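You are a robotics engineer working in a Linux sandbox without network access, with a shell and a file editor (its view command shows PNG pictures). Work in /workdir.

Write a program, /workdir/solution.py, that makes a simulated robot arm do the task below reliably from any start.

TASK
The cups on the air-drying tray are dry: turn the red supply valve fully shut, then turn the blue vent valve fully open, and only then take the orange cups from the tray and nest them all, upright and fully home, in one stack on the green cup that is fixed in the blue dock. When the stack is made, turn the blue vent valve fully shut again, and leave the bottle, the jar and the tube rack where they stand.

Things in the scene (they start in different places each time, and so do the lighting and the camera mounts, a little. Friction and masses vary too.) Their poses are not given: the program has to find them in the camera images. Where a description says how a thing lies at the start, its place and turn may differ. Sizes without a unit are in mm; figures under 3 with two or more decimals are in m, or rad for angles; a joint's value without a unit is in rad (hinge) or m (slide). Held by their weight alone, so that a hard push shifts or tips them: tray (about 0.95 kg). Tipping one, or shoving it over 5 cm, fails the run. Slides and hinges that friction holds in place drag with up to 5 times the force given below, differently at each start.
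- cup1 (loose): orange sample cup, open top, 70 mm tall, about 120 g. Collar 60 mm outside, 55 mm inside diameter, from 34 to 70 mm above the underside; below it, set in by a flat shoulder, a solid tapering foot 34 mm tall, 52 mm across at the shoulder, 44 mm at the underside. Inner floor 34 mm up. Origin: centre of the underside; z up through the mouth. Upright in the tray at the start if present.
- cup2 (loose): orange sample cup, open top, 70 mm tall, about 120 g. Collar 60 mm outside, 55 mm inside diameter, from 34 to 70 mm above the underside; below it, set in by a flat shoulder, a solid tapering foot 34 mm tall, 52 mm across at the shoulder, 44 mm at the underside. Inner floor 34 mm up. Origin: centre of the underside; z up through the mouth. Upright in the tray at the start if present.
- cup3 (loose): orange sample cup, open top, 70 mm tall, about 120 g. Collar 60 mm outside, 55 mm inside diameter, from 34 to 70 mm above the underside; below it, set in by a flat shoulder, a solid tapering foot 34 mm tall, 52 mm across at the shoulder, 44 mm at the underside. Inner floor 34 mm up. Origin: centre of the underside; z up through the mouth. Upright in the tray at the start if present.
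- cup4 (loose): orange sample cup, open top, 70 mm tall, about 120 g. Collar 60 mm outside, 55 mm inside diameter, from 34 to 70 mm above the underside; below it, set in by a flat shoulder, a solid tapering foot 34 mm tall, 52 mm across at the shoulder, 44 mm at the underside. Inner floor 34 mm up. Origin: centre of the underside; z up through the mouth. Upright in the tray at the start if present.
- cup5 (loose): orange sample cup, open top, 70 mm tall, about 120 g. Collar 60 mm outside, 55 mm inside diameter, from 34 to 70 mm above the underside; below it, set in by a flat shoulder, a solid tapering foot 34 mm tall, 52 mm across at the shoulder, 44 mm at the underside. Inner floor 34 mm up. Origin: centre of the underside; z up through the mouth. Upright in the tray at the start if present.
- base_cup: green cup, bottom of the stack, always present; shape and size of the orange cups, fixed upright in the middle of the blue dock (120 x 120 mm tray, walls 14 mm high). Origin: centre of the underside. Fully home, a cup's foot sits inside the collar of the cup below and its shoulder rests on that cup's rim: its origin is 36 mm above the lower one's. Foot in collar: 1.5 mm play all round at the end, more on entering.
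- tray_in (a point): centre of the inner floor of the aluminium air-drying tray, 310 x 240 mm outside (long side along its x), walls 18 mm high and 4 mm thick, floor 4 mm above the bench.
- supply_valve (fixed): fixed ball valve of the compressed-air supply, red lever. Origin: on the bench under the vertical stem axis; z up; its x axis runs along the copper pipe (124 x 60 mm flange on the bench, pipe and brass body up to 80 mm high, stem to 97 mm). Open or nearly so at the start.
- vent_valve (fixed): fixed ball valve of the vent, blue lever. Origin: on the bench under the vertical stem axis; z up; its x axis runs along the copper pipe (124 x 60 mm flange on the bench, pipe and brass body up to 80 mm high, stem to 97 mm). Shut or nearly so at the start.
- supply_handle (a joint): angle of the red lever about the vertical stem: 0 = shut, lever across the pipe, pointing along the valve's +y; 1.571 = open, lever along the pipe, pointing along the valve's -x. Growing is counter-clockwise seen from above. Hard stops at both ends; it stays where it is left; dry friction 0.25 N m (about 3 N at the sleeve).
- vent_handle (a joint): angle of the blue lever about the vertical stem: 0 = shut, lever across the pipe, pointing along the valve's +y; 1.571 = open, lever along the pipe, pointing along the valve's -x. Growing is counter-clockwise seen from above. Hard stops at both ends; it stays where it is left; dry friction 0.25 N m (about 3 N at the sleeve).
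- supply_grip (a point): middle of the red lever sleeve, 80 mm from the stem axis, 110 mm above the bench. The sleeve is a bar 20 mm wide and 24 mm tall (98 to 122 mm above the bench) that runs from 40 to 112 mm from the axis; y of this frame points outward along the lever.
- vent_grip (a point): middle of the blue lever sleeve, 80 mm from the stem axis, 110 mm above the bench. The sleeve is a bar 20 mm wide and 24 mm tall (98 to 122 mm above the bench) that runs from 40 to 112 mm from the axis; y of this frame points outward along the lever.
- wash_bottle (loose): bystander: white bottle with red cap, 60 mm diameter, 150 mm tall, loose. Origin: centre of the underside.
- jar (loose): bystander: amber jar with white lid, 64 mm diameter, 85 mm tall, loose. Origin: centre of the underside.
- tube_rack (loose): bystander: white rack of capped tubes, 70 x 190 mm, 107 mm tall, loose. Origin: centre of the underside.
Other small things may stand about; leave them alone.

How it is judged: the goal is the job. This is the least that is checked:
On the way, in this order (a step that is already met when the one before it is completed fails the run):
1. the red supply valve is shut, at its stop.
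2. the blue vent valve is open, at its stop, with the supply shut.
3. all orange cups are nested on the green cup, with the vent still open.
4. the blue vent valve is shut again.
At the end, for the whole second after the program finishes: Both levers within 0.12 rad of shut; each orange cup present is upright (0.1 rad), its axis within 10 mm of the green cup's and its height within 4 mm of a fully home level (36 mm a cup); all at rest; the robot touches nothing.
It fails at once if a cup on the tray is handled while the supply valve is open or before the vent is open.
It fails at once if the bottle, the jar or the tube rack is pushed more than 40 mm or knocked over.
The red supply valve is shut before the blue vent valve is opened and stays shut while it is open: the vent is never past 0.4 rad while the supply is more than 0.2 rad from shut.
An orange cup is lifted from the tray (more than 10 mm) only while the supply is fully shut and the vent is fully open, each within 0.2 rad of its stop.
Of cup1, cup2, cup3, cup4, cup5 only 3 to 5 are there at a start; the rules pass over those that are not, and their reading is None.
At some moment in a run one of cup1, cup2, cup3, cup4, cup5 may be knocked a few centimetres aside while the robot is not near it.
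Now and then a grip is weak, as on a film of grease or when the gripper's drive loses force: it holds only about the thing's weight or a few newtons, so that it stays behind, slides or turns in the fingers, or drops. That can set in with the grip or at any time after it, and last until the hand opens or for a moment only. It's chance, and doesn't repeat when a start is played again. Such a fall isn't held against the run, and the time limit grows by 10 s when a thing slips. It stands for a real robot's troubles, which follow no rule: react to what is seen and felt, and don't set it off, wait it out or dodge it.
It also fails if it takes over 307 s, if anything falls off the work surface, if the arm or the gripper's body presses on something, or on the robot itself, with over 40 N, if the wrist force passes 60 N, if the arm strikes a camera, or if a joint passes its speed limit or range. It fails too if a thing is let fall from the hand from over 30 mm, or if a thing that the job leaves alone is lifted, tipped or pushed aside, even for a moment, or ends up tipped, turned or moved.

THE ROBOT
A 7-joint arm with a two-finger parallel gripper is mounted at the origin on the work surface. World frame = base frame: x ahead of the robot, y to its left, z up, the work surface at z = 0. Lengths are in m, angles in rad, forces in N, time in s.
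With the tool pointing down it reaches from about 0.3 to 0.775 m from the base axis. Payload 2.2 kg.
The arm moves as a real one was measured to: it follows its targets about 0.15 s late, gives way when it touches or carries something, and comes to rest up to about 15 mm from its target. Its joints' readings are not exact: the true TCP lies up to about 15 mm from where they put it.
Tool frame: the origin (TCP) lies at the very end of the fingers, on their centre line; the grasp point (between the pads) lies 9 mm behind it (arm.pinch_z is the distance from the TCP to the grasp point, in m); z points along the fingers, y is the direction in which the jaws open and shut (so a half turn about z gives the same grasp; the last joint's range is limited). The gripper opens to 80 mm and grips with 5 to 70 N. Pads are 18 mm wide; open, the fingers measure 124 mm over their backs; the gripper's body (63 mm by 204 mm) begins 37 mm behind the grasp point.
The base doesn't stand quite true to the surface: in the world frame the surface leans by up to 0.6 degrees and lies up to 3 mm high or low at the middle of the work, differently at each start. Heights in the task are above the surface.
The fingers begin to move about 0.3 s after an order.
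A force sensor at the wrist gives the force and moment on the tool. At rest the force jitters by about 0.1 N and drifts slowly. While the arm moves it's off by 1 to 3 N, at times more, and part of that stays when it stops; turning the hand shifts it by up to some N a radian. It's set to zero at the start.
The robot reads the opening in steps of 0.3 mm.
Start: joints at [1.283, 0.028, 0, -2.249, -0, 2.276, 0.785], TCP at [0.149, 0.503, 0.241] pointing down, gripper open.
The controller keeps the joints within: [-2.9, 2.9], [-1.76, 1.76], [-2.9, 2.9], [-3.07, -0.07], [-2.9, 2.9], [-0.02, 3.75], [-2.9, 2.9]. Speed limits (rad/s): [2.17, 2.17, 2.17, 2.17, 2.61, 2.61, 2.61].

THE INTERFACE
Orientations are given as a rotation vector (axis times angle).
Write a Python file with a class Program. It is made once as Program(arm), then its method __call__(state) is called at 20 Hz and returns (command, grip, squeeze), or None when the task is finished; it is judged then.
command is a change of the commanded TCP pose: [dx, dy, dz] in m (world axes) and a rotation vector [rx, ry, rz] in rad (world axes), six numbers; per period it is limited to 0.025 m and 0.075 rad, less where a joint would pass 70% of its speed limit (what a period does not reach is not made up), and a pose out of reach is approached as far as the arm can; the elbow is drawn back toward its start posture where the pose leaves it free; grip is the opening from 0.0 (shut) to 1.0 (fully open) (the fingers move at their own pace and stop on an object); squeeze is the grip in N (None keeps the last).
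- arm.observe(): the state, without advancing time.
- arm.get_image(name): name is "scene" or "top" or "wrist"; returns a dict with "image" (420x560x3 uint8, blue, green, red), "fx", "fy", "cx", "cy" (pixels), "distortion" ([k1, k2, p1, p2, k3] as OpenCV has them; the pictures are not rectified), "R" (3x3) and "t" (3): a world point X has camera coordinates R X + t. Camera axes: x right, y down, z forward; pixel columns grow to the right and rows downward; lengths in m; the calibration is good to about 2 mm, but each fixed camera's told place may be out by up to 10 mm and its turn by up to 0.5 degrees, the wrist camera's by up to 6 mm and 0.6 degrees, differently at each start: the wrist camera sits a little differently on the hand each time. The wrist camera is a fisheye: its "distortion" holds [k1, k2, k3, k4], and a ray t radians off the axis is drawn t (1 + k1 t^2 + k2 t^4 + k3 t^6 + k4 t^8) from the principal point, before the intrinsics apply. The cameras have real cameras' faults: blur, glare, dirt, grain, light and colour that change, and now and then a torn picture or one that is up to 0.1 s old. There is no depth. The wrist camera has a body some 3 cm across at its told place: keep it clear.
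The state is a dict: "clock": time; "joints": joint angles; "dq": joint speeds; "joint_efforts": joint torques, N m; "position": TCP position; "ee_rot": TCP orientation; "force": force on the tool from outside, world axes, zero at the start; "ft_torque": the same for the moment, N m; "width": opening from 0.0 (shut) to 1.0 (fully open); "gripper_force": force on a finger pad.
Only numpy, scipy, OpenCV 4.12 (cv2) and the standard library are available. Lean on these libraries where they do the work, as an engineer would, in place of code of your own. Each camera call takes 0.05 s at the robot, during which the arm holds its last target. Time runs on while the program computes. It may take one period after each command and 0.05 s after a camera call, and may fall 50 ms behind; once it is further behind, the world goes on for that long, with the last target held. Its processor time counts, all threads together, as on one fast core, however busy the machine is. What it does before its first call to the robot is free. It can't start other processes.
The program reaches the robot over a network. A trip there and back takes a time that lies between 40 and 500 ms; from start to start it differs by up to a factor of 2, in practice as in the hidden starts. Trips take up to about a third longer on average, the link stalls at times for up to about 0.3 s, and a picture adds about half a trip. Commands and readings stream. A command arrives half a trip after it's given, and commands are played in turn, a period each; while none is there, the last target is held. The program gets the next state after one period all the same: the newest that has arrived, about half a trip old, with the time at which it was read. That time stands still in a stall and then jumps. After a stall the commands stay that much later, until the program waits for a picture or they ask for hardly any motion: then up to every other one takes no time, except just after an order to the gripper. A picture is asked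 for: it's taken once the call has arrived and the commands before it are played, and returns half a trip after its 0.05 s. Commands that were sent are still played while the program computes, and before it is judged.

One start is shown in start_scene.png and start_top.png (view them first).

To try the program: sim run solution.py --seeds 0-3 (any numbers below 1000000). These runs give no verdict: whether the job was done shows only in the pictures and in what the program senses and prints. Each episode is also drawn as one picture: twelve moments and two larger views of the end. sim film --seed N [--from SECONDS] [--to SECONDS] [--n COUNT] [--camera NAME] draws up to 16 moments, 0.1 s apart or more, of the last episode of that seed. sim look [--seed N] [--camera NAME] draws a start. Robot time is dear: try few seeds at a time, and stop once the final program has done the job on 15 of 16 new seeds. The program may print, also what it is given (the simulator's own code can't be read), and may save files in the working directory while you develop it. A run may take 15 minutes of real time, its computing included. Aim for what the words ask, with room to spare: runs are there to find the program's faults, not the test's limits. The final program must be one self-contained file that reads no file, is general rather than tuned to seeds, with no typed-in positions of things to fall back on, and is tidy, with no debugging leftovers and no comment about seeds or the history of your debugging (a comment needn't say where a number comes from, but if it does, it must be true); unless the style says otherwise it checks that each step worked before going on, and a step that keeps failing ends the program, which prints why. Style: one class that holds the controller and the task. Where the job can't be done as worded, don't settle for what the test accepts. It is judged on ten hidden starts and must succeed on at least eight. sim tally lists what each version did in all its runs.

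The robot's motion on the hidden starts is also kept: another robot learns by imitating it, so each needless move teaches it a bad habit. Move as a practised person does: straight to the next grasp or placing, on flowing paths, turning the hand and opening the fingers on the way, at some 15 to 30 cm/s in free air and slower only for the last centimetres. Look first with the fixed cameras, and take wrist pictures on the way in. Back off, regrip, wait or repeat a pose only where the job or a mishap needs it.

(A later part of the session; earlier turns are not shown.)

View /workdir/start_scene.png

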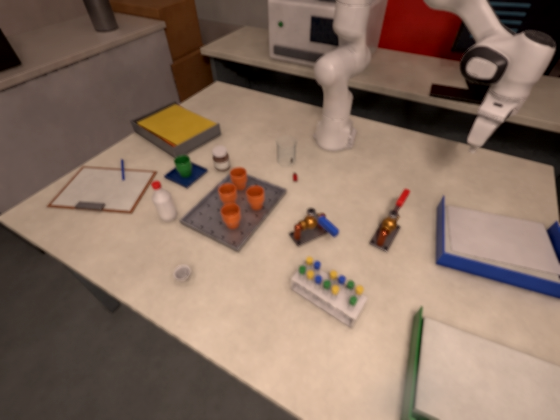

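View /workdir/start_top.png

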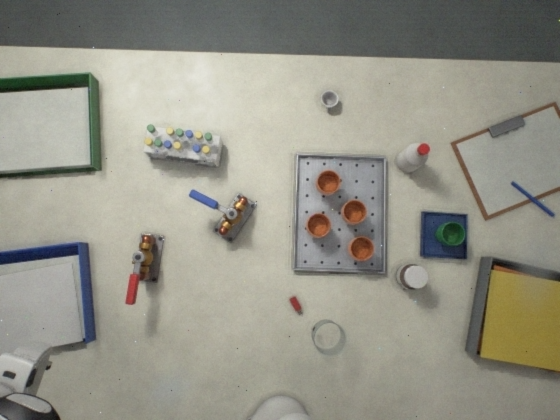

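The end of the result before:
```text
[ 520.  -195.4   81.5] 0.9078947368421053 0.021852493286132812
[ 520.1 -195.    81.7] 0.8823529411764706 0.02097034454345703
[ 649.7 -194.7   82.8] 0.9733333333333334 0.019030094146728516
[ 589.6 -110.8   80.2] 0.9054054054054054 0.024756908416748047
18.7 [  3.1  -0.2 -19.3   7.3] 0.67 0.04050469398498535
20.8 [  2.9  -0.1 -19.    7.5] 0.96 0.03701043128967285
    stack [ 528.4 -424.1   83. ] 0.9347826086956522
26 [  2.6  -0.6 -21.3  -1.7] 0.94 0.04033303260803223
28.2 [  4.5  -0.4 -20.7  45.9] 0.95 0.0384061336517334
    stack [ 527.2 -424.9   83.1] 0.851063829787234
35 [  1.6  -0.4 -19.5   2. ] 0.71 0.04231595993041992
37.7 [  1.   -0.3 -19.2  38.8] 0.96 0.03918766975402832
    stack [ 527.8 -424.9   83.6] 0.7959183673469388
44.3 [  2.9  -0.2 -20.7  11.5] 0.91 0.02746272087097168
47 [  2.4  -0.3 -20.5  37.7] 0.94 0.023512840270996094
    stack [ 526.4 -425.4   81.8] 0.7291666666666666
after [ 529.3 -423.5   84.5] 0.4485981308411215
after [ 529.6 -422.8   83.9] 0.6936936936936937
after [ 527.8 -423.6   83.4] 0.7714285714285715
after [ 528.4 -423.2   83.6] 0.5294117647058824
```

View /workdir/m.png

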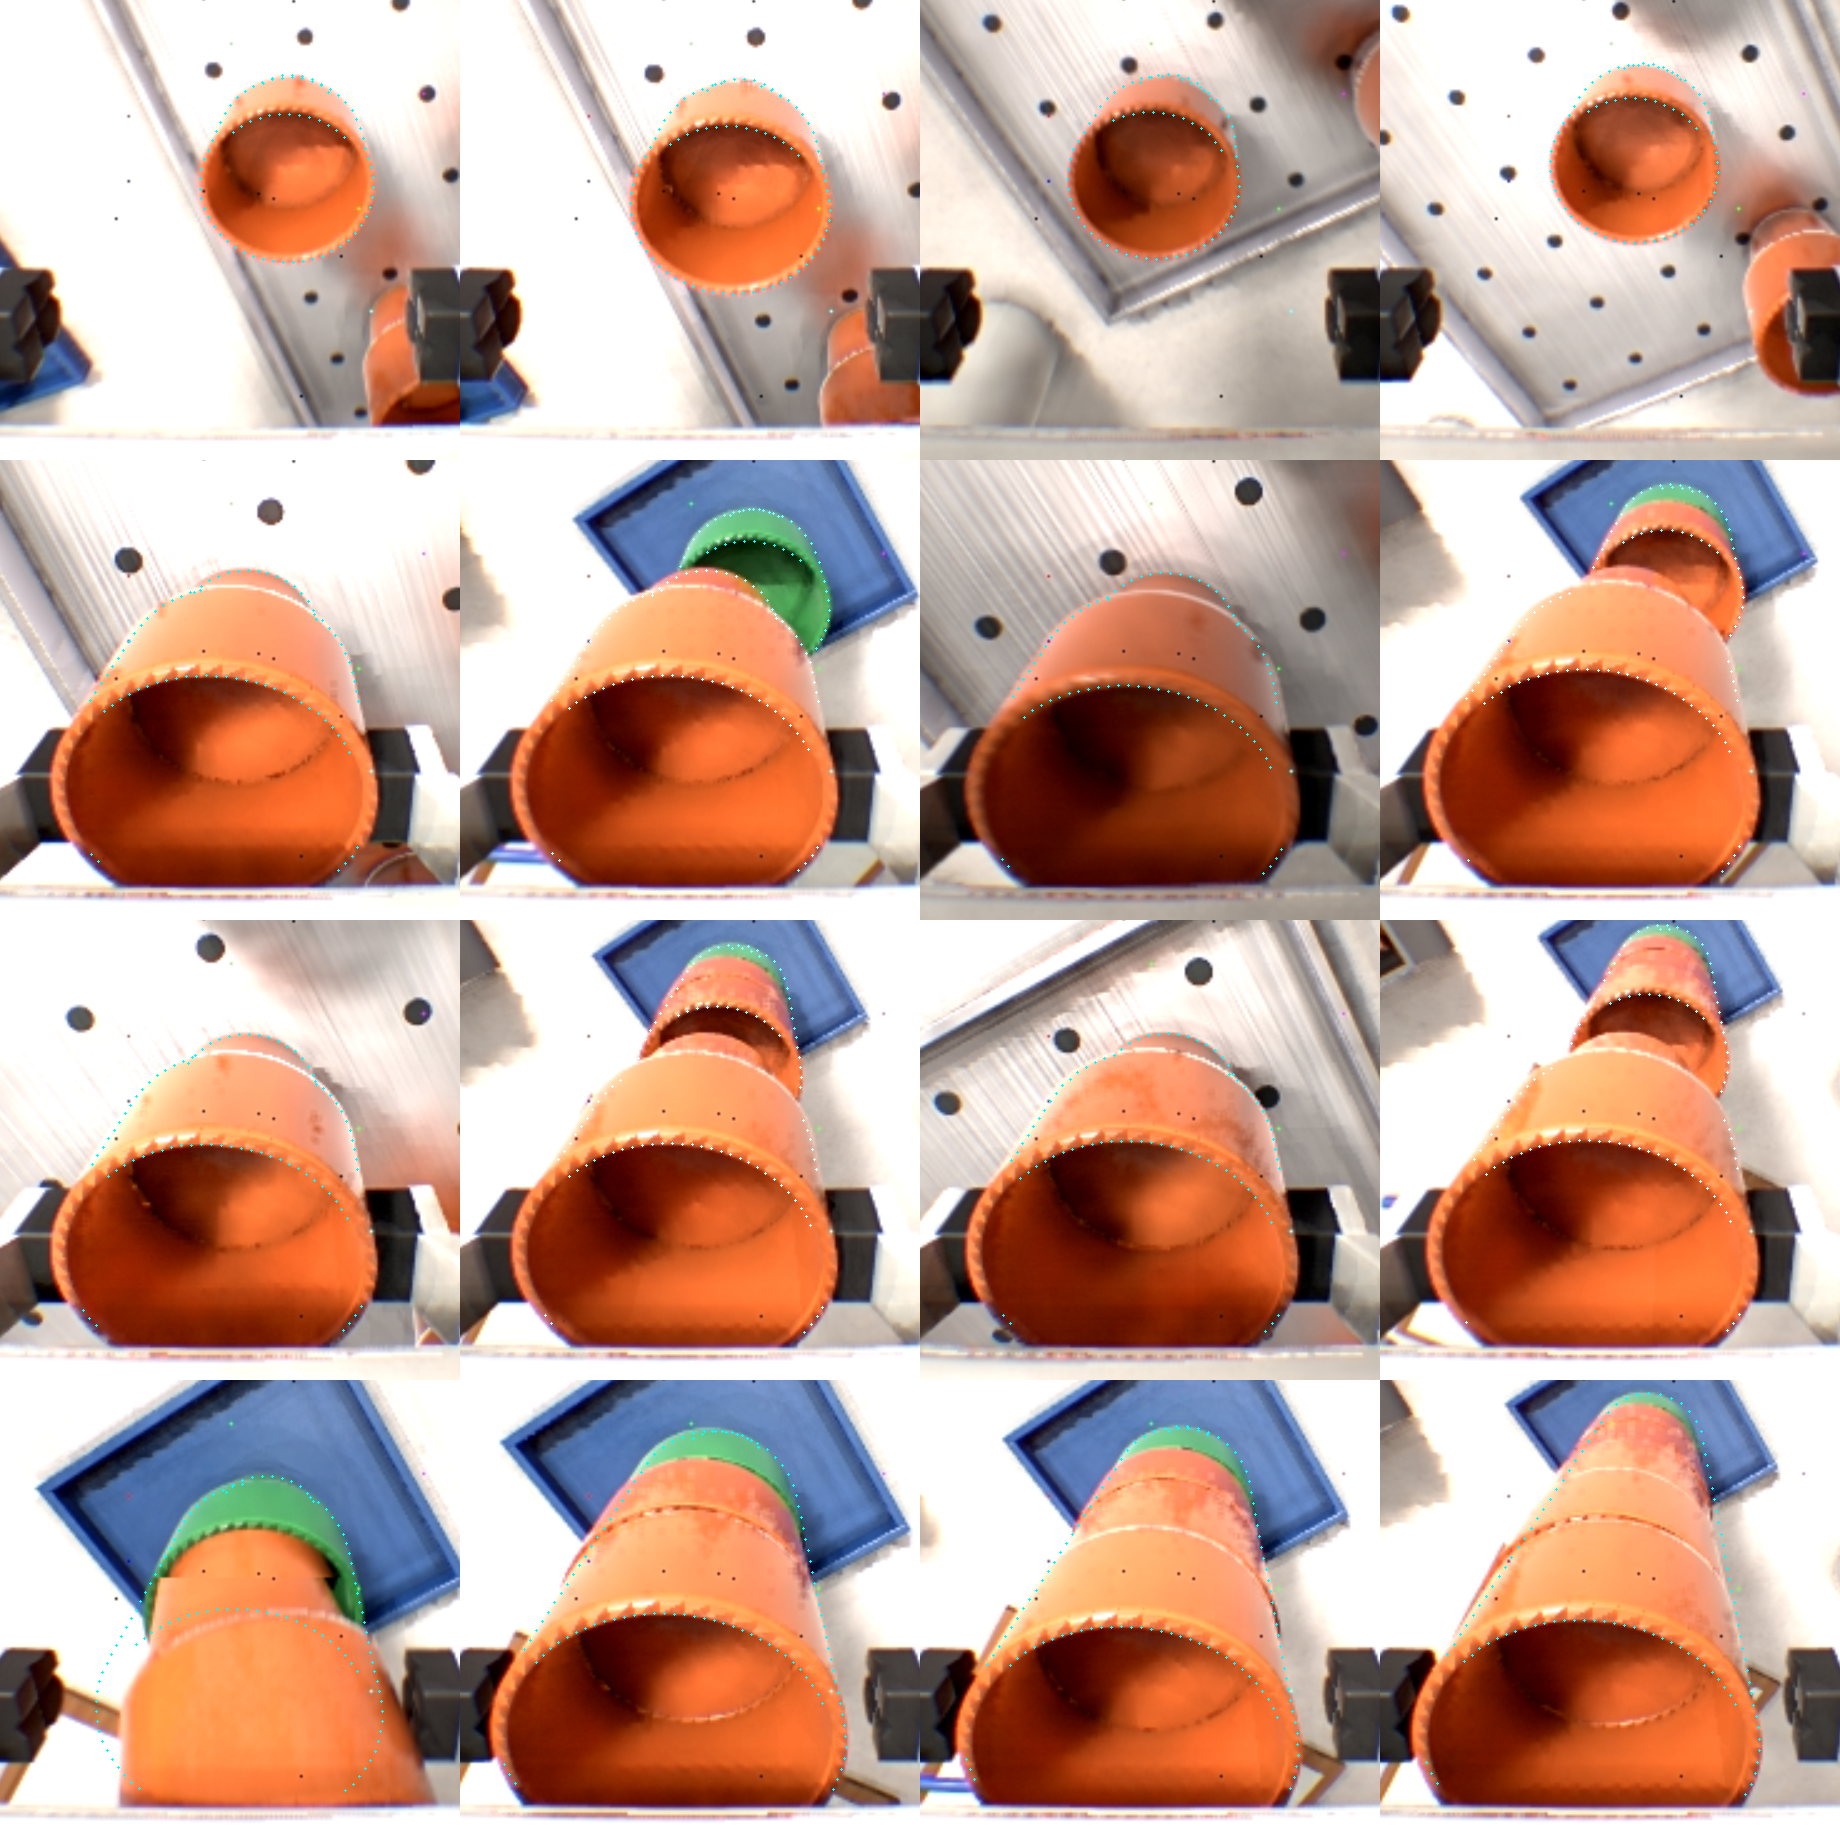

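```bash
cd /workdir; python3 - <<'E'
s=open('part1.py').read()
a=s.index('def stack_shape('); b=s.index('def lever_shape(')
s=s[:a]+'''def column(rim, count):
    """The green cup with `count` cups nested on it, by the centre of the top rim."""
    return frustum(CUP_R, -CUP_H - count * NEST, CUP_R, 0.0) + rim


'''+s[b:]
s=s.replace('''    "stack": lambda b, g, r: np.maximum(np.minimum(r - b, 3 * (r - g)), 2 * (g - np.maximum(r, b))),
''','')
s=s.replace("def cup_shape(rim, axis=UP):","def cup_shape(rim, axis=UP):")
open('part1.py','w').write(s)
E
cat > part2.py <<'E'
# ---------------------------------------------------------------- the arm and the hand

# Modified DH rows of the arm (a, d, alpha), and the TCP's distance along the last axis.
LINKS = ((0, 0.333, 0), (0, 0, -QUARTER), (0, 0.316, QUARTER), (0.0825, 0, QUARTER),
         (-0.0825, 0.384, -QUARTER), (0, 0, QUARTER), (0.088, 0, QUARTER))
TOOL_LENGTH = 0.2192
JOINT_LOW = np.array([-2.9, -1.76, -2.9, -3.07, -2.9, -0.02, -2.9])
JOINT_HIGH = np.array([2.9, 1.76, 2.9, -0.07, 2.9, 3.75, 2.9])
JOINT_SPEED = 0.55 * np.array([2.17] * 4 + [2.61] * 3)
# Measured on the arm: how far friction keeps each joint behind its target, and how much later
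# than the others it follows.
JOINT_SLACK = np.array([0.008, 0.008, 0.007, 0.010, 0.020, 0.020, 0.026])
JOINT_DELAY = np.array([0.0, 0.05, 0.0, 0.07, 0.02, 0.05, 0.02])

# The underside of the hand as discs (tool x, y, z and radius): open fingers, body, camera.
HAND = np.array([(0.0, s * y, z, r) for s in (-1, 1) for y, z, r in ((0.046, 0.0, 0.012), (0.051, -0.02, 0.013))]
                + [(x, y, -0.046, 0.022) for x in (-0.014, 0.014) for y in np.linspace(-0.084, 0.084, 7)]
                + [(0.080, 0.016, -0.070, 0.024)])
CUP_GRIP = 0.022                 # fingertips below a cup's rim
LEVER_GAP = 0.048


def kinematics(joints):
    """TCP position, rotation matrix and Jacobian."""
    frame, point, axes, origins = np.eye(3), np.zeros(3), [], []
    for (a, d, alpha), angle in zip(LINKS, joints):
        ca, sa, c, s = np.cos(alpha), np.sin(alpha), np.cos(angle), np.sin(angle)
        point = point + frame @ [a, -sa * d, ca * d]
        frame = frame @ [[c, -s, 0], [ca * s, ca * c, -sa], [sa * s, sa * c, ca]]
        axes.append(frame[:, 2])
        origins.append(point)
    tcp = point + TOOL_LENGTH * frame[:, 2]
    jacobian = np.vstack([np.cross(axes, tcp - np.array(origins)).T, np.transpose(axes)])
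    return tcp, frame @ np.array([unit(-np.pi / 4), unit(np.pi / 4), UP]).T, jacobian


def hand_rotation(yaw, pitch=0.0):
    """Fingers down, the camera toward `yaw`; `pitch` swings the fingers toward the camera's side."""
    return Rotation.from_euler("ZXY", [yaw, np.pi, pitch])


def joint_step(joints, pose):
    """The change of the joints that takes the hand to a nearby pose, and the Jacobian."""
    tcp, frame, jacobian = kinematics(joints)
    error = np.append(pose[:3] - tcp, (hand_rotation(*pose[3:]) * Rotation.from_matrix(frame.T)).as_rotvec())
    inverse = jacobian.T @ np.linalg.inv(jacobian @ jacobian.T + 1e-4 * np.eye(6))
    elbow_pull = -0.036 * joints[2] * np.eye(7)[2]
    return inverse @ error + elbow_pull - inverse @ jacobian @ elbow_pull, jacobian


def gaps(pose, discs, obstacles):
    """Sideways and upward gaps from each disc of the hand to each upright cylinder (x, y, top, radius)."""
    centres = hand_rotation(*pose[3:]).apply(discs[:, :3]) + pose[:3]
    apart = centres[:, None] - obstacles[:, :3]
    return np.hypot(apart[..., 0], apart[..., 1]) - discs[:, 3:] - obstacles[:, 3], apart[..., 2]


def clearance(pose, discs, obstacles):
    return np.maximum(*gaps(pose, discs, obstacles)).min()


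def wrist_room(position, yaw):
    """How far the last joint is from its nearer limit, with the fingers pointing down."""
    return JOINT_HIGH[6] - abs(np.pi / 4 + bearing(position) - yaw)


def upper_hull(heights):
    """Indices of the corners of the lowest arch over evenly spaced heights."""
    corners = [0]
    while corners[-1] < len(heights) - 1:
        i = corners[-1]
        slopes = (heights[i + 1:] - heights[i]) / np.arange(1, len(heights) - i)
        corners.append(i + 1 + np.flatnonzero(slopes >= slopes.max() - 1e-9)[-1])
    return corners


def held_axis(held):
    """Foot-to-mouth direction, in the tool frame, of a held cup (its rim's x, y, z and its lean)."""
    return np.array([np.sin(held[3]), 0.0, -np.cos(held[3])])


def held_foot(held):
    return held[:3] - CUP_H * held_axis(held)


class Program:
    """The controller and the task.  Steps are generators that yield once a period.

    A pose is (x, y, z, yaw, pitch) in the frame of the arm's own readings.  Places found by the
    fixed cameras are brought into that frame by adding `shift`, which the wrist camera updates.
    """

    LAG = 5                      # periods from a command to its showing in the readings
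    CRUISE = 0.26

    def __init__(self, arm):
        self.arm = arm
        self.job = self.task()
        self.state = None
        self.gap, self.squeeze = JAW, 30.0
        self.bias = np.zeros(6)
        self.leaning = np.zeros(7)   # the side of its slack that each joint is on
        self.free = True             # no contact expected, so the arm's offset may be trimmed out
        self.off_path = 0.0
        self.shift = np.zeros(3)
        self.mount = np.zeros(3)
        self.rim = None              # the green cup's rim, as the top of the stack puts it
        self.stacked = 0
        self.held = None

    def __call__(self, state):
        self.state = state
        try:
            next(self.job)
        except StopIteration:
            return None
        return self.command(), self.gap / JAW, self.squeeze

    def say(self, text):
        print(f"{self.state['clock']:6.1f} s  {text}")

    # ------------------------------------------------------------ motion

    @property
    def position(self):
        return self.state["position"]

    @property
    def rotation(self):
        return Rotation.from_rotvec(self.state["ee_rot"])

    @property
    def width(self):
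        return self.state["width"] * JAW

    def start_control(self):
        self.goal = np.array([*self.position, bearing(self.rotation.apply([1, 0, 0])), 0.0])
        self.recent = deque([self.goal.copy()] * 5, maxlen=5)
        self.path = deque([self.goal.copy()] * (self.LAG + 4), maxlen=self.LAG + 4)
        self.joints = self.state["joints"].copy()
        self.sent = self.position.copy(), self.rotation

    def command(self):
        """Round off the goal's path, lead each joint by its slack and delay, and trim out what is
        left of the arm's offset along axes that are nearly still."""
        self.recent.append(self.goal.copy())
        pose = np.mean(self.recent, axis=0)
        self.path.append(pose)
        change, jacobian = joint_step(self.joints, pose)
        self.joints += change
        self.leaning += np.clip(np.clip(self.leaning + change / 0.004, -1, 1) - self.leaning, -0.6, 0.6)
        lead = jacobian @ (JOINT_SLACK * self.leaning + JOINT_DELAY * change / DT)
        if self.free:
            due = self.path[-1 - self.LAG]
            error = np.append(due[:3] - self.position, (hand_rotation(*due[3:]) * self.rotation.inv()).as_rotvec())
            self.off_path = flat(error)
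            moved = np.ptp(self.path, axis=0)
            unsure = np.append(moved[:3] / 0.008, [(moved[3] + moved[4]) / 0.05] * 3)
            self.bias += 0.1 * error / (1 + unsure ** 2 + (np.linalg.norm(moved[:3]) / 0.06) ** 2)
            self.bias = np.clip(self.bias, *np.outer([-1, 1], [0.025] * 3 + [0.12] * 3))
        offset = self.bias + lead
        step = np.append(pose[:3] + offset[:3] - self.sent[0],
                         (Rotation.from_rotvec(offset[3:]) * hand_rotation(*pose[3:]) * self.sent[1].inv()).as_rotvec())
        joint_speeds = np.linalg.lstsq(jacobian, step, rcond=0.01)[0] / DT
        step /= max(1, np.linalg.norm(step[:3]) / 0.024, np.linalg.norm(step[3:]) / 0.074,
                    np.abs(joint_speeds / JOINT_SPEED).max() / 1.2)
        self.sent = self.sent[0] + step[:3], Rotation.from_rotvec(step[3:]) * self.sent[1]
        return step

    def step_toward(self, pose, speed):
        """Advance the goal by one period within the joints' speeds; True once it is there."""
        delta = pose - self.goal
        spin = delta[3] * UP - delta[4] * unit(self.goal[3] + QUARTER)
        turns = np.linalg.lstsq(kinematics(self.joints)[2], np.append(delta[:3], spin), rcond=0.01)[0]
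        time = max(np.linalg.norm(delta[:3]) / speed, np.linalg.norm(spin) / 1.2, np.abs(turns / JOINT_SPEED).max())
        self.goal = pose.copy() if time <= DT else self.goal + delta * DT / time
        return time <= DT

    def pose_at(self, position, yaw=None, pitch=None):
        return np.array([*position, self.goal[3] if yaw is None else yaw, self.goal[4] if pitch is None else pitch])

    def move(self, pose, speed, abort=None):
        while not (abort and abort()):
            there = self.step_toward(pose, speed)
            yield
            if there:
                return

    def rise(self, height, speed=0.18):
        yield from self.move(self.pose_at(self.goal[:3] + height * UP), speed)

    def wait(self, seconds, until=None):
        for _ in range(round(seconds / DT)):
            if until and until():
                return
            yield

    def halt(self, pose):
        """Drop the rest of the motion and stay at a pose."""
        self.goal = pose.copy()
        self.recent.extend([pose.copy()] * 3)

    def travel(self, pose, discs=HAND, floor=0.0, abort=None):
        """Go straight to above a pose, on the lowest arch that clears everything on the way."""
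        line = np.linspace(self.goal, pose, 25)
        obstacles = self.obstacles()
        heights = np.zeros(len(line))
        for i, p in enumerate(line):
            side, above = gaps(p, discs, obstacles)
            heights[i] = max(floor, p[2] + 0.030 - above[side < 0.025].min(initial=1.0))
        heights[[0, -1]] = np.maximum(heights[[0, -1]], line[[0, -1], 2])
        line[:, 2] = heights
        for i in upper_hull(heights):
            if np.abs(line[i] - self.goal).max() > 1e-6:
                yield from self.move(line[i], self.CRUISE if i else 0.2, abort)

    def line_up(self, pose, mouth, slack, speed):
        """Sink to the height `mouth` above a pose, and pass it only when on the pose's axis."""
        first = min(self.goal[2], max(mouth, self.goal[2] - 0.010))
        yield from self.move(np.append(at_height(pose, first), pose[3:]), 0.12)
        for _ in range(60):
            if self.off_path < slack and flat(self.path[-2] - pose) < slack:
                return
            self.step_toward(self.pose_at(at_height(pose, min(mouth, self.goal[2]))), speed)
            yield

    def reach_down(self, pose, mouth):
        """Bring the open fingers down round a thing; False if they land on something."""
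        yield from self.line_up(pose, mouth, 0.006, 0.1)
        rest = self.state["force"][2]

        def blocked():
            return self.state["force"][2] - rest > 6

        yield from self.move(pose, 0.1, blocked)
        if blocked():
            self.say("the fingers landed on something")
            self.halt(self.pose_at(at_height(self.goal, self.position[2] + 0.005)))
        return not blocked()

    def close_fingers(self):
        """Shut the fingers until they stand still."""
        self.gap = 0.0
        start, widths = self.width, deque(maxlen=3)
        for _ in range(40):
            yield
            widths.append((self.state["clock"], self.width))
            (t0, w0), (t1, w1) = widths[0], widths[-1]
            if w1 < start - 0.003 and (self.state["gripper_force"] > 20 or (t1 - t0 > 0.07 and w0 - w1 < 0.0007)):
                return

    def open_fingers(self, gap):
        self.gap = gap
        yield from self.wait(1.5, lambda: self.width > gap - 0.012)

    # ------------------------------------------------------------ seeing

    def picture(self, name):
        view = dict(self.arm.get_image(name))
        self.state = self.arm.observe()
        return view

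    def wrist_picture(self):
        """A wrist picture with the mount's error taken out, the hand's pose and what the hand hides."""
        view = self.picture("wrist")
        rotation = Rotation.from_matrix(view["R"].T) * self.camera_turn.inv()
        position = -view["R"].T @ view["t"] - rotation.apply(self.camera_place)
        view["t"] = view["t"] - view["R"] @ rotation.apply(self.mount)
        view["hand"] = position, rotation
        view["hidden"] = silhouette(view, finger_parts(position, rotation, self.width), 3)
        return view

    def calibrate_wrist(self):
        for _ in range(4):
            view = self.picture("wrist")
            self.camera_turn = self.rotation.inv() * Rotation.from_matrix(view["R"].T)
            self.camera_place = self.rotation.inv().apply(-view["R"].T @ view["t"] - self.position)
            mount = mount_error(view, self.position, self.rotation)
            if mount is not None:
                self.mount = mount
                return
        self.say("fingertips not made out; using the wrist camera's told place")

    def survey(self):
        """Find everything with the fixed cameras."""
        for _ in range(4):
            top, scene = self.picture("top"), self.picture("scene")
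            cups = find_cups(top, scene, [])
            vents, supplies = (find_valves(top, scene, name, cups) for name in ("blue", "red"))
            supplies = [s for s in supplies if vents and flat(s[1] - vents[0][1]) > 0.1]
            if len(cups) >= 2 and supplies:
                break
        else:
            raise RuntimeError("the fixed cameras do not show the cups and both valves")
        self.supply, self.vent = (
            {"name": name, "colour": hue, "place": stem, "stem": None, "angle": angle}
            for name, hue, (_, stem, angle) in (("supply", "red", supplies[0]), ("vent", "blue", vents[0])))
        self.tray = np.median(cups, axis=0)
        self.cups = [c for c in cups if flat(c - self.tray) < 0.27]
        self.dock = find_disc(top, scene, "green", FLOOR + 0.055, 0.028)
        sleeve = self.supply["place"] + SLEEVE_R * unit(self.supply["angle"])
        bottle = find_disc(top, scene, "red", 0.145, 0.014, cups + [sleeve, self.supply["place"], self.vent["place"]])
        caps = find_rack(top, self.valve_parts() + [frustum(0.09, 0.0, 0.09, 0.07) + self.dock])
        self.bystanders = [(*bottle[:2], 0.150, 0.032)] + [(*c[:2], 0.107, 0.012) for c in caps]
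        self.say(f"{len(self.cups)} cups on the tray")

    def valve_parts(self):
        return [part for valve in (self.supply, self.vent) for part in valve_shape(valve["place"], valve["angle"])]

    def stack_rim(self):
        """Centre of the stack's top rim."""
        green = self.dock + self.shift + (FLOOR + CUP_H) * UP if self.rim is None else self.rim
        return green + self.stacked * NEST * UP

    def obstacles(self, but=None):
        """Upright cylinders (x, y, top, radius) round everything known; the stack comes last."""
        rows = list(self.bystanders)
        rows += [(*c[:2], FLOOR + CUP_H, CUP_R) for c in self.cups if c is not but]
        for valve in (self.supply, self.vent):
            if valve is not but:
                rows.append((*valve["place"][:2], 0.080, 0.055))
                rows += [(*(valve["place"] + r * unit(valve["angle"]))[:2], 0.122, 0.013) for r in (0, 0.05, 0.075, 0.1)]
        return np.vstack([np.array(rows) + np.append(self.shift, 0), np.append(self.stack_rim(), CUP_R)])

    # ------------------------------------------------------------ valves

    def locate_lever(self, valve, stem):
        """Stem and angle of a lever from a wrist picture, or None."""
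        for _ in range(3):
            view = self.wrist_picture()
            grid = plan_grid(stem + SLEEVE_R * unit(valve["angle"]), 0.11, 0.11)
            angles = valve["angle"] + np.linspace(-0.3, 0.3, 7)
            scores = bar_scores(sample(view, valve["colour"], grid), angles)[:, 15:-15, 15:-15]
            k, i, j = np.unravel_index(scores.argmax(), scores.shape)
            guess = [*(grid[i + 15, j + 15] - SLEEVE_R * unit(angles[k])), angles[k]]
            q, share = fit_shape(view, valve["colour"], lever_shape, guess, [0.01, 0.01, 0.008, 0.1], view["hidden"])
            self.say(f"lever fit {np.round(q, 4)} {np.round(q[:3] - stem, 4)} {share:.2f}")  # DBG
            if share > 0.55 and abs(q[2] - stem[2]) < 0.025:
                return q[:3], q[3]
            yield from self.wait(0.1)
        return None

    def choose_hold(self, valve, stem, remaining):
        """Where to hold a lever so that the fingers clear its neighbours through the whole turn:
        the distance from the stem, and the fingertips' height above the sleeve's middle."""
        obstacles = self.obstacles(valve)
        fingers = np.array([(0.0, y, 0.0, 0.012) for y in (-0.028, 0.028)])

        def cost(hold):
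            radius, rise = hold
            poses = [np.array([*(stem + radius * unit(a) + rise * UP), a, 0.0])
                     for a in valve["angle"] + np.linspace(0, remaining, 9)]
            room = min(clearance(p, fingers, obstacles) for p in poses)
            reach = max(flat(p) for p in poses)
            return abs(radius - 0.088) + 2 * rise + 10 * max(0, 0.012 - room) + 3 * max(0, reach - 0.755)

        return min(((r, h) for r in (0.058, 0.073, 0.088, 0.100) for h in (-0.003, 0.003)), key=cost)

    def grasp_lever(self, valve, remaining):
        """Take hold of a lever's sleeve, with room in the wrist to turn it by `remaining`."""
        stem = valve["place"] + self.shift + LEVER_Z * UP if valve["stem"] is None else valve["stem"]
        radius, rise = self.choose_hold(valve, stem, remaining)

        def cost(offset):
            room = min(wrist_room(stem + radius * unit(a), a + offset)
                       for a in (valve["angle"], valve["angle"] + remaining))
            return abs(valve["angle"] + offset - self.goal[3]) + 40 * max(0, 0.22 - room)

        offset = min(np.pi * np.arange(-3, 3), key=cost)
        over = stem + radius * unit(valve["angle"])
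        self.gap = LEVER_GAP if flat(self.goal[:3] - self.stack_rim()) > 0.05 else JAW
        yield from self.travel(self.pose_at(over + 0.095 * UP, valve["angle"] + offset, 0.0))
        self.gap = LEVER_GAP
        yield from self.move(self.pose_at(over + 0.055 * UP), 0.11)
        seen = yield from self.locate_lever(valve, stem)
        if seen is None:
            return False
        stem, valve["angle"] = seen
        valve["stem"] = stem
        self.shift = stem - valve["place"] - LEVER_Z * UP
        grip = stem + radius * unit(valve["angle"]) + rise * UP
        if not (yield from self.reach_down(self.pose_at(grip, valve["angle"] + offset), stem[2] + 0.020)):
            return False
        yield from self.close_fingers()
        return 0.014 < self.width < 0.028

    def swing_lever(self, valve, sense, remaining):
        """Turn the held lever until it meets its stop, due within `remaining`, and let go.
        True if a stop was felt."""
        stem, first = valve["stem"], valve["angle"]
        start, radius = bearing(self.goal[:3] - stem), flat(self.goal[:3] - stem)
        height, yaw = self.goal[2:4]
        zero, twist_zero = self.state["force"].copy(), self.state["ft_torque"][2]
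        self.free = False
        ahead, drags, track, felt = 0.0, [], deque(maxlen=4), False

        def on_arc(angle, lead):
            a = start + sense * angle
            point = stem + radius * (unit(a) + sense * lead * unit(a + QUARTER))
            return self.pose_at(at_height(point, height), yaw + sense * angle)

        for _ in range(240):
            arm = self.position - stem
            turned = sense * wrap(bearing(arm) - start)
            force = self.state["force"] - zero
            drag = -sense * (np.cross(arm, force)[2] + self.state["ft_torque"][2] - twist_zero) / radius
            track.append((self.state["clock"], turned, self.width))
            (t0, a0, w0), (t1, a1, w1) = track[0], track[-1]
            rate = (a1 - a0) / max(t1 - t0, DT)
            if rate > 0.3:
                drags.append(drag)
            usual = max(np.median(drags), 0) if len(drags) > 3 else 1.5 / radius
            if drag > usual + 6 and rate < 0.2 and w1 - w0 < 0.002:
                felt = True
                break
            if np.linalg.norm(force) > 38 or turned > remaining + 0.6:
                break
            pace = 0.35 if ahead - 0.008 * usual > remaining - 0.12 else 1.0
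            ahead = min(ahead + pace * DT, turned + 0.9)
            # The hand's turn stays near the lever's; any further lead pushes along the tangent.
            angle = min(ahead, turned + 0.5 * max(pace, rate) + 0.12)
            self.goal = on_arc(angle, ahead - angle)
            yield
        self.halt(on_arc(turned, 0.03))
        valve["angle"] = first + sense * turned
        self.say(f"turned {turned:.2f} drag {usual:.1f} {drag:.1f} felt {felt} r {radius:.3f}")  # DBG
        yield from self.open_fingers(LEVER_GAP)
        self.free = True
        return felt

    def turn_valve(self, valve, sense, least=QUARTER - 0.26):
        """Turn a valve to its stop, at least `least` away: sense +1 opens it, -1 shuts it."""
        origin, done = None, 0.0
        for _ in range(4):
            if not (yield from self.grasp_lever(valve, sense * (QUARTER - done))):
                self.say(f"missed the {valve['name']} lever")
                yield from self.open_fingers(LEVER_GAP)
                continue
            origin = valve["angle"] if origin is None else origin
            before = sense * (valve["angle"] - origin)
            felt = yield from self.swing_lever(valve, sense, QUARTER - before)
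            view = self.wrist_picture()
            q, share = fit_shape(view, valve["colour"], lever_shape, [*valve["stem"], valve["angle"]],
                                 [0.003, 0.003, 0.003, 0.1], view["hidden"], 30)
            self.say(f"after: {np.round(q[:3] - valve['stem'], 4)} {q[3]:.3f} hand {valve['angle']:.3f} share {share:.2f}")  # DBG
            if share > 0.5:
                valve["angle"] = q[3]
            done = sense * (valve["angle"] - origin)
            if felt and done > least:
                self.say(f"{valve['name']} valve {'open' if sense > 0 else 'shut'}: at its stop after {done:.2f} rad")
                return
            self.say(f"the {valve['name']} lever stands after {done:.2f} rad, short of a quarter turn")
            if felt and before > 0 and done < before + 0.05:
                raise RuntimeError(f"something blocks the {valve['name']} lever short of its stop")
        raise RuntimeError(f"the {valve['name']} valve could not be turned to its stop")

    # ------------------------------------------------------------ cups

    def cups_in(self, top, scene):
        stack = column(self.dock + (FLOOR + CUP_H + self.stacked * NEST) * UP, self.stacked)
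        return find_cups(top, scene, [stack] + self.valve_parts())

    def update_cups(self, top, scene):
        """Follow the cups that are left; one that is out of sight keeps its last place."""
        seen = [c for c in self.cups_in(top, scene) if flat(c - self.tray) < 0.27]
        if len(seen) < len(self.cups):
            seen += [c for c in self.cups if all(flat(c - s) > 0.06 for s in seen)]
        self.cups = seen

    def choose_dock_yaw(self):
        position, obstacles = self.stack_rim() + (NEST - CUP_GRIP) * UP, self.obstacles()[:-1]

        def cost(yaw):
            room = clearance(self.pose_at(position, yaw, 0.0), HAND, obstacles)
            return abs(yaw - self.goal[3]) + 40 * max(0, 0.45 - wrist_room(position, yaw)) + 100 * max(0, 0.03 - room)

        return min(np.arange(-2.8, 3.8, 0.1), key=cost)

    def choose_yaw(self, cup):
        """The least turn of the hand that leaves room round a cup: its cost and the yaw."""
        position, obstacles = cup + self.shift + (FLOOR + CUP_H - CUP_GRIP) * UP, self.obstacles(cup)

        def cost(yaw):
            room = clearance(self.pose_at(position, yaw, 0.0), HAND, obstacles)
            return (abs(yaw - self.goal[3]) + abs(yaw - self.dock_yaw)
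                    + 40 * max(0, 0.25 - wrist_room(position, yaw)) + 200 * max(0, 0.016 - room))

        return min((cost(y), y) for y in self.dock_yaw + np.arange(-2.7, 1.6, 0.15))

    def locate_cup(self, rim):
        """Rim centre of the upright cup nearest to an expected one, from a wrist picture, or None."""
        for _ in range(3):
            view = self.wrist_picture()
            grid = plan_grid(rim - 0.008 * UP, 0.13, 0.13)
            plan = np.log(sample(view, "cup", grid) + 0.06)
            score = disc_score(plan, 0.029) * (np.linalg.norm(grid - rim, axis=2) < 0.075)
            options = [grid[ij] for ij in peaks(score, 3, 0.05) if score[ij] > 0.5 * score.max()]
            for option in sorted(options, key=lambda p: flat(p - rim)):
                q, share = fit_shape(view, "cup", cup_shape, at_height(option, rim[2]), [0.01, 0.01, 0.008], view["hidden"])
                self.say(f"cup fit {np.round(q, 4)} {np.round(q - rim, 4)} {share:.2f}")  # DBG
                if share > 0.6 and abs(q[2] - rim[2]) < 0.02:
                    return q
            yield from self.wait(0.1)
        return None

    def fit_stack(self, view, count, hidden, spread, search):
        """The top rim of a stack of `count` cups, and how well that fits the picture."""
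        rim = self.stack_rim() + (count - self.stacked) * NEST * UP
        if count:
            below = silhouette(view, [column(rim - NEST * UP, count - 1)], 3)
            hidden = hidden | (below & (1 - silhouette(view, [MOUTH + rim], 7)))
        return fit_shape(view, "cup" if count else "green", cup_shape, rim, spread, hidden, search)

    def fit_held(self, view, trust_lean):
        """Update how the cup sits in the fingers; returns its outline's parts."""
        position, rotation = view["hand"]

        def shape(held):
            return cup_shape(position + rotation.apply(held[:3]), rotation.apply(held_axis(held)))

        hidden = view["hidden"]
        if self.stacked:
            behind = silhouette(view, [column(self.stack_rim(), self.stacked)], 4)
            hidden = hidden | (behind & (1 - silhouette(view, shape(self.held)[2:], 8)))
        held, share = fit_shape(view, "cup", shape, self.held, [0.003, 0.001, 0.004, 0.01], hidden)
        if share < 0.7 or not trust_lean:
            for sunk, lean in ((0.0, 0.0), (0.010, 0.0), (0.005, -0.2), (0.005, 0.2)):
                guess = self.held + [0.012 * lean, 0.0, sunk, lean]
                other, better = fit_shape(view, "cup", shape, guess, [0.004, 0.001, 0.006, 0.15], hidden)
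                if better > share + 0.1:
                    held, share = other, better
                if share > 0.8:
                    break
        self.say(f"held {np.round(self.held, 4)} -> {np.round(held, 4)} {share:.2f}")  # DBG
        if share > 0.5:
            self.held = held
        return shape(self.held)

    def lost(self):
        return self.width < 0.048

    def pick(self):
        """Grasp the handiest cup by its collar; True if it is held."""
        plans = [(*self.choose_yaw(c), i) for i, c in enumerate(self.cups)]
        _, yaw, index = min(plans, key=lambda p: p[0] + 8 * flat(self.cups[p[2]] - self.dock))
        rim = self.cups[index] + self.shift + (FLOOR + CUP_H) * UP
        self.gap = JAW
        yield from self.travel(self.pose_at(rim + 0.085 * UP, yaw, 0.0))
        yield from self.move(self.pose_at(rim + 0.040 * UP), 0.11)
        seen = yield from self.locate_cup(rim)
        if seen is None:
            raise RuntimeError("cup not found")
        if flat(seen - rim) < 0.025:
            self.shift += seen - rim
        if not (yield from self.reach_down(self.pose_at(seen - CUP_GRIP * UP), seen[2] + 0.010)):
            return False
        yield from self.close_fingers()
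        self.say(f"grip {self.width:.4f} force {self.state['gripper_force']:.1f}")  # DBG
        if abs(self.width - 2 * CUP_R) > 0.005:
            return False
        x, _, z = self.rotation.inv().apply(seen - self.position)
        self.held = np.array([x, 0.0, z, np.arcsin(self.rotation.inv().apply(UP)[0])])
        del self.cups[index]
        return True

    def over_stack(self, height):
        """The pose that holds the cup upright on the stack's axis, its foot `height` above the top rim."""
        pitch = self.held[3] if abs(self.held[3]) > 0.04 else 0.0
        foot = hand_rotation(self.dock_yaw, pitch).apply(held_foot(self.held))
        return self.pose_at(self.stack_rim() + height * UP - foot, self.dock_yaw, pitch)

    def depth(self):
        """How far the held cup's foot is below the stack's top rim."""
        return self.stack_rim()[2] - (self.position + self.rotation.apply(held_foot(self.held)))[2]

    def carry(self):
        foot = held_foot(self.held)
        floor = 0.105 + self.shift[2] - hand_rotation(0.0, self.goal[4]).apply(foot)[2]
        yield from self.travel(self.over_stack(0.045), np.vstack([HAND, np.append(foot, CUP_R)]), floor, self.lost)
        yield from self.move(self.over_stack(0.020), 0.07, self.lost)

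    def insert(self):
        """Lower the held cup into the stack until it is felt to be home; False if it was lost."""
        for attempt in range(5):
            if self.lost():
                return False
            view = self.wrist_picture()
            hidden = view["hidden"] | silhouette(view, self.fit_held(view, attempt == 0), 3)
            spread = [0.01, 0.01, 0.004] if self.rim is None else [0.003, 0.003, 0.001]
            rim, share = self.fit_stack(view, self.stacked, hidden, spread, 22 if self.rim is None else 8)
            self.say(f"stack fit {np.round(rim, 4)} {np.round(rim - self.stack_rim(), 4)} {share:.2f}")  # DBG
            if share > 0.55:
                self.rim = rim - self.stacked * NEST * UP
            elif self.rim is None:
                yield from self.rise(0.012)
                continue
            yield from self.line_up(self.over_stack(0.0), self.over_stack(0.005)[2], 0.003, 0.06)
            rest = self.state["force"][2]

            def stopped():
                return self.state["force"][2] - rest > (3 if self.depth() > 0.027 else 5) or self.lost()

            self.say(f"enter off {self.off_path:.4f}")  # DBG
            yield from self.move(self.over_stack(-0.016), 0.07, stopped)
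            self.free = False
            yield from self.move(self.over_stack(-SHOULDER_H - 0.012), 0.045, stopped)
            yield from self.wait(0.6, stopped)
            self.halt(self.pose_at(at_height(self.goal, self.position[2] - 0.001)))
            self.say(f"seat depth {self.depth():.4f} off {np.round(self.position - self.goal[:3], 4)} force {np.round(self.state['force'], 1)}")  # DBG
            if self.lost():
                return False
            if self.depth() > 0.027:
                return True
            self.say("the cup is not home; looking again")
            self.free = True
            yield from self.move(self.over_stack(0.015), 0.1)
            yield from self.wait(0.2)
        raise RuntimeError("the cup does not go into the stack")

    def release(self):
        """Let go of the nested cup and check the stack; the fixed cameras look while the fingers open."""
        self.gap = JAW
        yield
        top, scene = self.picture("top"), self.picture("scene")
        yield from self.open_fingers(JAW)
        self.free = True
        view = self.wrist_picture()
        rim, share = self.fit_stack(view, self.stacked + 1, view["hidden"], [0.004, 0.004, 0.003], 12)
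        self.say(f"placed fit {np.round(rim - self.stack_rim() - NEST * UP, 4)} {share:.2f}")  # DBG
        self.stacked += 1
        if share > 0.55:
            self.rim = rim - self.stacked * NEST * UP
        yield from self.rise(0.02)
        self.update_cups(top, scene)
        yield from self.rise(0.008)

    def stack_cups(self):
        self.dock_yaw = self.choose_dock_yaw()
        while self.cups:
            if not (yield from self.pick()):
                raise RuntimeError("missed")
            yield from self.carry()
            if not (yield from self.insert()):
                self.halt(self.goal)
                yield from self.wait(1.5)
                self.wrist_picture(), self.picture("top"), self.picture("scene")
                raise RuntimeError("lost")
            yield from self.release()

    # ------------------------------------------------------------ the job

    def task(self):
        self.start_control()
        try:
            self.calibrate_wrist()
            self.survey()
            yield from self.turn_valve(self.supply, -1)
            yield from self.turn_valve(self.vent, +1)
            yield from self.stack_cups()
            yield from self.turn_valve(self.vent, -1, least=QUARTER - 0.15)
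        except RuntimeError as reason:
            self.say(f"stopped: {reason}")
            return
        yield from self.rise(0.06)
        yield from self.wait(0.5)
        self.say(f"done: {self.stacked} cups nested, both valves shut")
E
bash go.sh 5-7
```

```text
seed 5: ran (50.44 s, 0.85 s of it while the program computed)
  peaks (forces smoothed over 0.04 s; joint_speed as a share of its limit): {'wrist_N': 22.4, 'joint_speed': 0.56}
  printed:
       0.5 s  3 cups on the tray
       3.4 s  lever fit [0.5956 0.2673 0.1101 3.2131] [ 0.0096 -0.0007  0.0001] 0.90
       6.9 s  turned 1.46 drag 6.8 23.5 felt True r 0.088
       7.8 s  after: [-0.0092 -0.0037 -0.0012] 1.686 hand 1.754 share 0.76
       7.8 s  supply valve shut: at its stop after 1.53 rad
       9.6 s  lever fit [0.3765 0.3159 0.1123 1.8431] [-0.0091 -0.012   0.0021] 1.00
      13.1 s  turned 1.49 drag 10.6 26.4 felt True r 0.088
      13.9 s  after: [ 0.0045 -0.0002 -0.001 ] 3.335 hand 3.332 share 0.75
      13.9 s  vent valve open: at its stop after 1.49 rad
      16.6 s  cup fit [0.6067 0.0007 0.0799] [0.0041 0.0053 0.0037] 1.00
      17.9 s  grip 0.0598 force 29.8
      20.2 s  held [ 0.0039  0.     -0.0226 -0.0075] -> [ 0.0031  0.0001 -0.0208 -0.0064] 0.97
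      20.2 s  stack fit [ 0.4374 -0.2469  0.077 ] [-0.0012  0.0005 -0.0029] 0.85
      21.1 s  enter off 0.0028
      22.4 s  seat depth 0.0365 off [ 0.0018 -0.0002  0.001 ] force [-3.   2.   5.1]
      23.1 s  placed fit [ 0.0019  0.0002 -0.002 ] 0.95
      25.4 s  cup fit [0.4577 0.0751 0.0785] [-0.001   0.0025 -0.0014] 1.00
      26.8 s  grip 0.0595 force 30.1
      29.2 s  held [ 0.0062  0.     -0.0173 -0.0127] -> [ 0.0063  0.0001 -0.0152 -0.0105] 0.97
      29.2 s  stack fit [ 0.4379 -0.248   0.1109] [-0.0014 -0.0014 -0.0001] 1.00
      29.9 s  enter off 0.0026
      30.9 s  seat depth 0.0346 off [-0.0004  0.0002  0.001 ] force [-8.8  4.  26.7]
      31.6 s  placed fit [ 0.0006 -0.0004  0.    ] 0.99
      34.2 s  cup fit [0.6279 0.1094 0.0812] [ 0.0022 -0.0018  0.0028] 0.99
      35.4 s  grip 0.0604 force 30.0
      38.2 s  held [ 0.0038  0.     -0.0215 -0.0087] -> [ 0.0039  0.0001 -0.0197 -0.0039] 0.95
      38.2 s  stack fit [ 0.4373 -0.2496  0.1469] [-0.0012 -0.0012 -0.0001] 0.91
      39.0 s  enter off 0.0028
      40.1 s  seat depth 0.0341 off [ 0.001  -0.0011  0.001 ] force [-2.5  0.5  9. ]
      40.8 s  placed fit [ 0.0027 -0.0006  0.0002] 0.99
      44.0 s  lever fit [0.3811 0.3197 0.1098 3.3911] [ 0.0045  0.0037 -0.0025] 0.94
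      47.4 s  turned 1.51 drag 10.8 25.7 felt True r 0.088
      48.2 s  after: [-0.0058 -0.0049 -0.0011] 1.831 hand 1.878 share 0.75
      48.2 s  vent valve shut: at its stop after 1.56 rad
      49.0 s  done: 3 cups nested, both valves shut
    DUMP 20361845
seed 6: ran (68.89 s, 0.94 s of it while the program computed)
  peaks (forces smoothed over 0.04 s; joint_speed as a share of its limit): {'wrist_N': 21.23, 'joint_speed': 0.45}
  printed:
       0.5 s  5 cups on the tray
       3.3 s  lever fit [0.5767 0.2796 0.1117 3.4181] [ 0.0032 -0.0104  0.0017] 0.89
       6.8 s  turned 1.61 drag 14.0 20.7 felt True r 0.088
       7.6 s  after: [0.004  0.0072 0.0021] 1.863 hand 1.803 share 0.91
       7.6 s  supply valve shut: at its stop after 1.55 rad
      10.9 s  lever fit [0.3719 0.2346 0.1156 1.4844] [-0.0014  0.009   0.0039] 1.00
      14.3 s  turned 1.44 drag 8.9 27.2 felt True r 0.088
      15.1 s  after: [ 0.0048 -0.     -0.0026] 2.952 hand 2.924 share 1.00
      15.1 s  vent valve open: at its stop after 1.47 rad
      18.5 s  cup fit [ 0.6581 -0.1852  0.0831] [-0.0017 -0.0038  0.0036] 0.90
      19.9 s  grip 0.0601 force 29.7
      22.0 s  held [ 0.0068  0.     -0.025  -0.0193] -> [ 0.0065 -0.0007 -0.0238 -0.0156] 0.96
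      22.0 s  stack fit [ 0.5748 -0.3807  0.081 ] [-0.0033  0.0006 -0.0021] 0.49
      22.3 s  held [ 0.0065 -0.0007 -0.0238 -0.0156] -> [ 0.0065 -0.0006 -0.0237 -0.0135] 0.92
      22.3 s  stack fit [ 0.575  -0.3803  0.0805] [-0.0031  0.001  -0.0026] 0.63
      22.7 s  enter off 0.0023
      23.1 s  seat depth -0.0001 off [-0.0054  0.001   0.001 ] force [-0.3  0.4  9.3]
      23.1 s  the cup is not home; looking again
      23.7 s  held [ 0.0065 -0.0006 -0.0237 -0.0135] -> [ 0.0064 -0.0007 -0.0237 -0.0214] 0.92
      23.7 s  stack fit [ 0.5751 -0.3803  0.0805] [ 0.0001 -0.     -0.    ] 0.64
      23.8 s  enter off 0.0030
      24.8 s  seat depth 0.0327 off [-0.0014  0.0013  0.001 ] force [-4.9  3.   9.6]
      25.5 s  placed fit [0.0002 0.0005 0.0023] 0.96
      27.7 s  cup fit [ 0.6657 -0.0856  0.0838] [-0.0004 -0.0004  0.0006] 0.91
      29.2 s  grip 0.0598 force 29.8
      31.5 s  held [ 0.0063  0.     -0.0195 -0.0251] -> [ 0.0058 -0.0002 -0.0173 -0.0123] 0.88
      31.5 s  stack fit [ 0.5732 -0.3819  0.1188] [-0.0021 -0.0021 -0.0001] 0.75
      32.1 s  enter off 0.0029
      33.0 s  seat depth 0.0320 off [-0.0013 -0.0014  0.001 ] force [1.2 3.1 2.8]
      33.8 s  placed fit [0.0003 0.0008 0.0001] 0.91
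      36.1 s  cup fit [ 0.4639 -0.0481  0.0832] [ 0.0062  0.0055 -0.0006] 0.86
      37.5 s  grip 0.0601 force 30.0
      40.0 s  held [ 0.0044  0.     -0.0155 -0.0052] -> [ 0.0038 -0.0003 -0.0129  0.0065] 0.92
      40.0 s  stack fit [ 0.5713 -0.3828  0.1548] [-0.0022 -0.0016 -0.0001] 0.81
      40.6 s  enter off 0.0022
      41.6 s  seat depth 0.0337 off [-0.0014 -0.0001  0.001 ] force [1.6 3.1 4.8]
      42.4 s  placed fit [-0.0003  0.0012  0.0002] 0.94
      44.7 s  cup fit [ 0.5016 -0.1114  0.0824] [-0.0023  0.0007 -0.0009] 0.84
      46.3 s  grip 0.0598 force 29.8
      48.6 s  held [ 0.0086  0.     -0.0185 -0.0173] -> [ 0.0069 -0.0001 -0.0167 -0.0104] 0.99
      48.6 s  stack fit [ 0.5689 -0.3829  0.191 ] [-0.002  -0.0014 -0.0001] 0.70
      49.2 s  enter off 0.0027
      50.1 s  seat depth 0.0346 off [-0.     -0.0001  0.001 ] force [-0.5  1.   3.5]
      50.9 s  placed fit [ 0.0004  0.0006 -0.    ] 0.92
      53.2 s  cup fit [ 0.5558 -0.0808  0.083 ] [-0.0018 -0.0014  0.0006] 0.93
      54.5 s  grip 0.0598 force 29.8
      57.0 s  held [ 0.0074  0.     -0.0179 -0.02  ] -> [ 0.0069 -0.0004 -0.016  -0.0085] 0.96
      57.0 s  stack fit [ 0.5672 -0.3842  0.2268] [-0.0021 -0.0019 -0.0001] 0.70
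      57.2 s  enter off 0.0029
      58.1 s  seat depth 0.0335 off [-0.0013 -0.0014  0.001 ] force [1.  1.4 3.9]
      58.8 s  placed fit [0.0009 0.0008 0.0004] 0.95
      62.5 s  lever fit [0.3771 0.2341 0.1138 2.9596] [ 0.0053 -0.0005 -0.0018] 1.00
      65.9 s  turned 1.51 drag 5.3 16.8 felt True r 0.088
      66.7 s  after: [-0.0076 -0.0018 -0.0017] 1.394 hand 1.447 share 1.00
      66.7 s  vent valve shut: at its stop after 1.57 rad
      67.5 s  done: 5 cups nested, both valves shut
    DUMP 73840905
seed 7: ran (58.04 s, 0.97 s of it while the program computed)
  peaks (forces smoothed over 0.04 s; joint_speed as a share of its limit): {'wrist_N': 40.86, 'joint_speed': 0.56}
  printed:
       0.6 s  3 cups on the tray
       3.3 s  lever fit [0.399  0.3123 0.1134 2.9127] [ 0.0101 -0.0025  0.0034] 0.98
       6.8 s  turned 1.49 drag 13.3 25.5 felt True r 0.088
       7.6 s  after: [-0.0062 -0.0017  0.0029] 1.373 hand 1.422 share 0.79
       7.6 s  supply valve shut: at its stop after 1.54 rad
       9.7 s  lever fit [0.6237 0.1075 0.1095 1.3913] [-0.0113 -0.0111 -0.004 ] 0.90
      13.6 s  turned 1.39 drag 16.2 29.2 felt False r 0.088
      15.0 s  after: [0.0072 0.0031 0.0049] 2.872 hand 2.780 share 0.94
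      15.0 s  the vent lever stands after 1.48 rad, short of a quarter turn
      16.2 s  lever fit [0.6277 0.1108 0.1045 2.8851] [ 0.0041  0.0033 -0.005 ] 1.00
      18.1 s  turned -0.04 drag 17.0 23.8 felt True r 0.088
      19.0 s  after: [ 0.0045 -0.001   0.0073] 2.872 hand 2.841 share 0.78
      19.0 s  vent valve open: at its stop after 1.48 rad
      21.1 s  cup fit [ 0.4204 -0.1035  0.0787] [-0.0005  0.0069  0.0102] 0.94
      22.4 s  grip 0.0595 force 29.9
      24.6 s  held [ 0.0085  0.     -0.0177 -0.0159] -> [ 0.0086 -0.0008 -0.0163 -0.0042] 0.89
      24.6 s  stack fit [ 0.4561 -0.3512  0.0768] [-0.0004 -0.0038 -0.0019] 0.67
      25.5 s  enter off 0.0026
      26.4 s  seat depth 0.0328 off [-0.0005  0.0005  0.001 ] force [-3.4  2.9  6.3]
      27.2 s  placed fit [-0.0008  0.001   0.0009] 0.96
      29.1 s  cup fit [ 0.5231 -0.1074  0.0803] [-0.0014  0.0001  0.0016] 0.90
      30.5 s  grip 0.0592 force 30.0
      32.7 s  held [ 0.007   0.     -0.0176 -0.018 ] -> [ 0.0077 -0.0003 -0.016  -0.0037] 0.87
      32.7 s  stack fit [ 0.4541 -0.3516  0.1137] [-0.0012 -0.0014 -0.    ] 0.95
      33.6 s  enter off 0.0028
      34.7 s  seat depth 0.0352 off [ 0.0004 -0.0006  0.001 ] force [-0.5  0.7  3.5]
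      35.4 s  placed fit [ 0.0007 -0.0006 -0.0004] 0.73
      37.7 s  cup fit [ 0.5114 -0.0398  0.0802] [ 0.0043 -0.0005 -0.0002] 0.90
      39.1 s  grip 0.0598 force 29.8
      41.6 s  held [ 0.0045  0.     -0.0175 -0.0075] -> [ 0.0047 -0.0006 -0.016  -0.    ] 0.79
      41.6 s  stack fit [ 0.4536 -0.3534  0.1492] [-0.0012 -0.0012 -0.0001] 0.79
      42.3 s  enter off 0.0025
      43.3 s  seat depth 0.0343 off [-0.0007 -0.0001  0.001 ] force [-3.6  1.  16.4]
      44.1 s  placed fit [ 0.0002 -0.0005  0.0001] 0.76
      47.0 s  lever fit [0.6422 0.1073 0.1046 2.8931] [ 0.0145 -0.0035  0.0001] 0.94
      50.5 s  turned 1.37 drag 14.3 32.0 felt True r 0.088
      51.4 s  after: [-0.0052 -0.0029  0.0053] 1.457 hand 1.524 share 0.42
      51.4 s  the vent lever stands after 1.37 rad, short of a quarter turn
      52.5 s  lever fit [0.6263 0.1022 0.1088 1.3271] [-0.0159 -0.0051  0.0042] 1.00
      54.9 s  turned -0.01 drag 17.0 25.1 felt True r 0.088
      55.8 s  after: [-0.0041  0.0079  0.0032] 1.311 hand 1.333 share 0.64
      55.8 s  vent valve shut: at its stop after 1.58 rad
      56.6 s  done: 3 cups nested, both valves shut
    DUMP 38043852
seed 5 drawn, picture: /workdir/pics/film_32_5.png
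seed 6 drawn, picture: /workdir/pics/film_32_6.png
seed 7 drawn, picture: /workdir/pics/film_32_7.png
3 run
```

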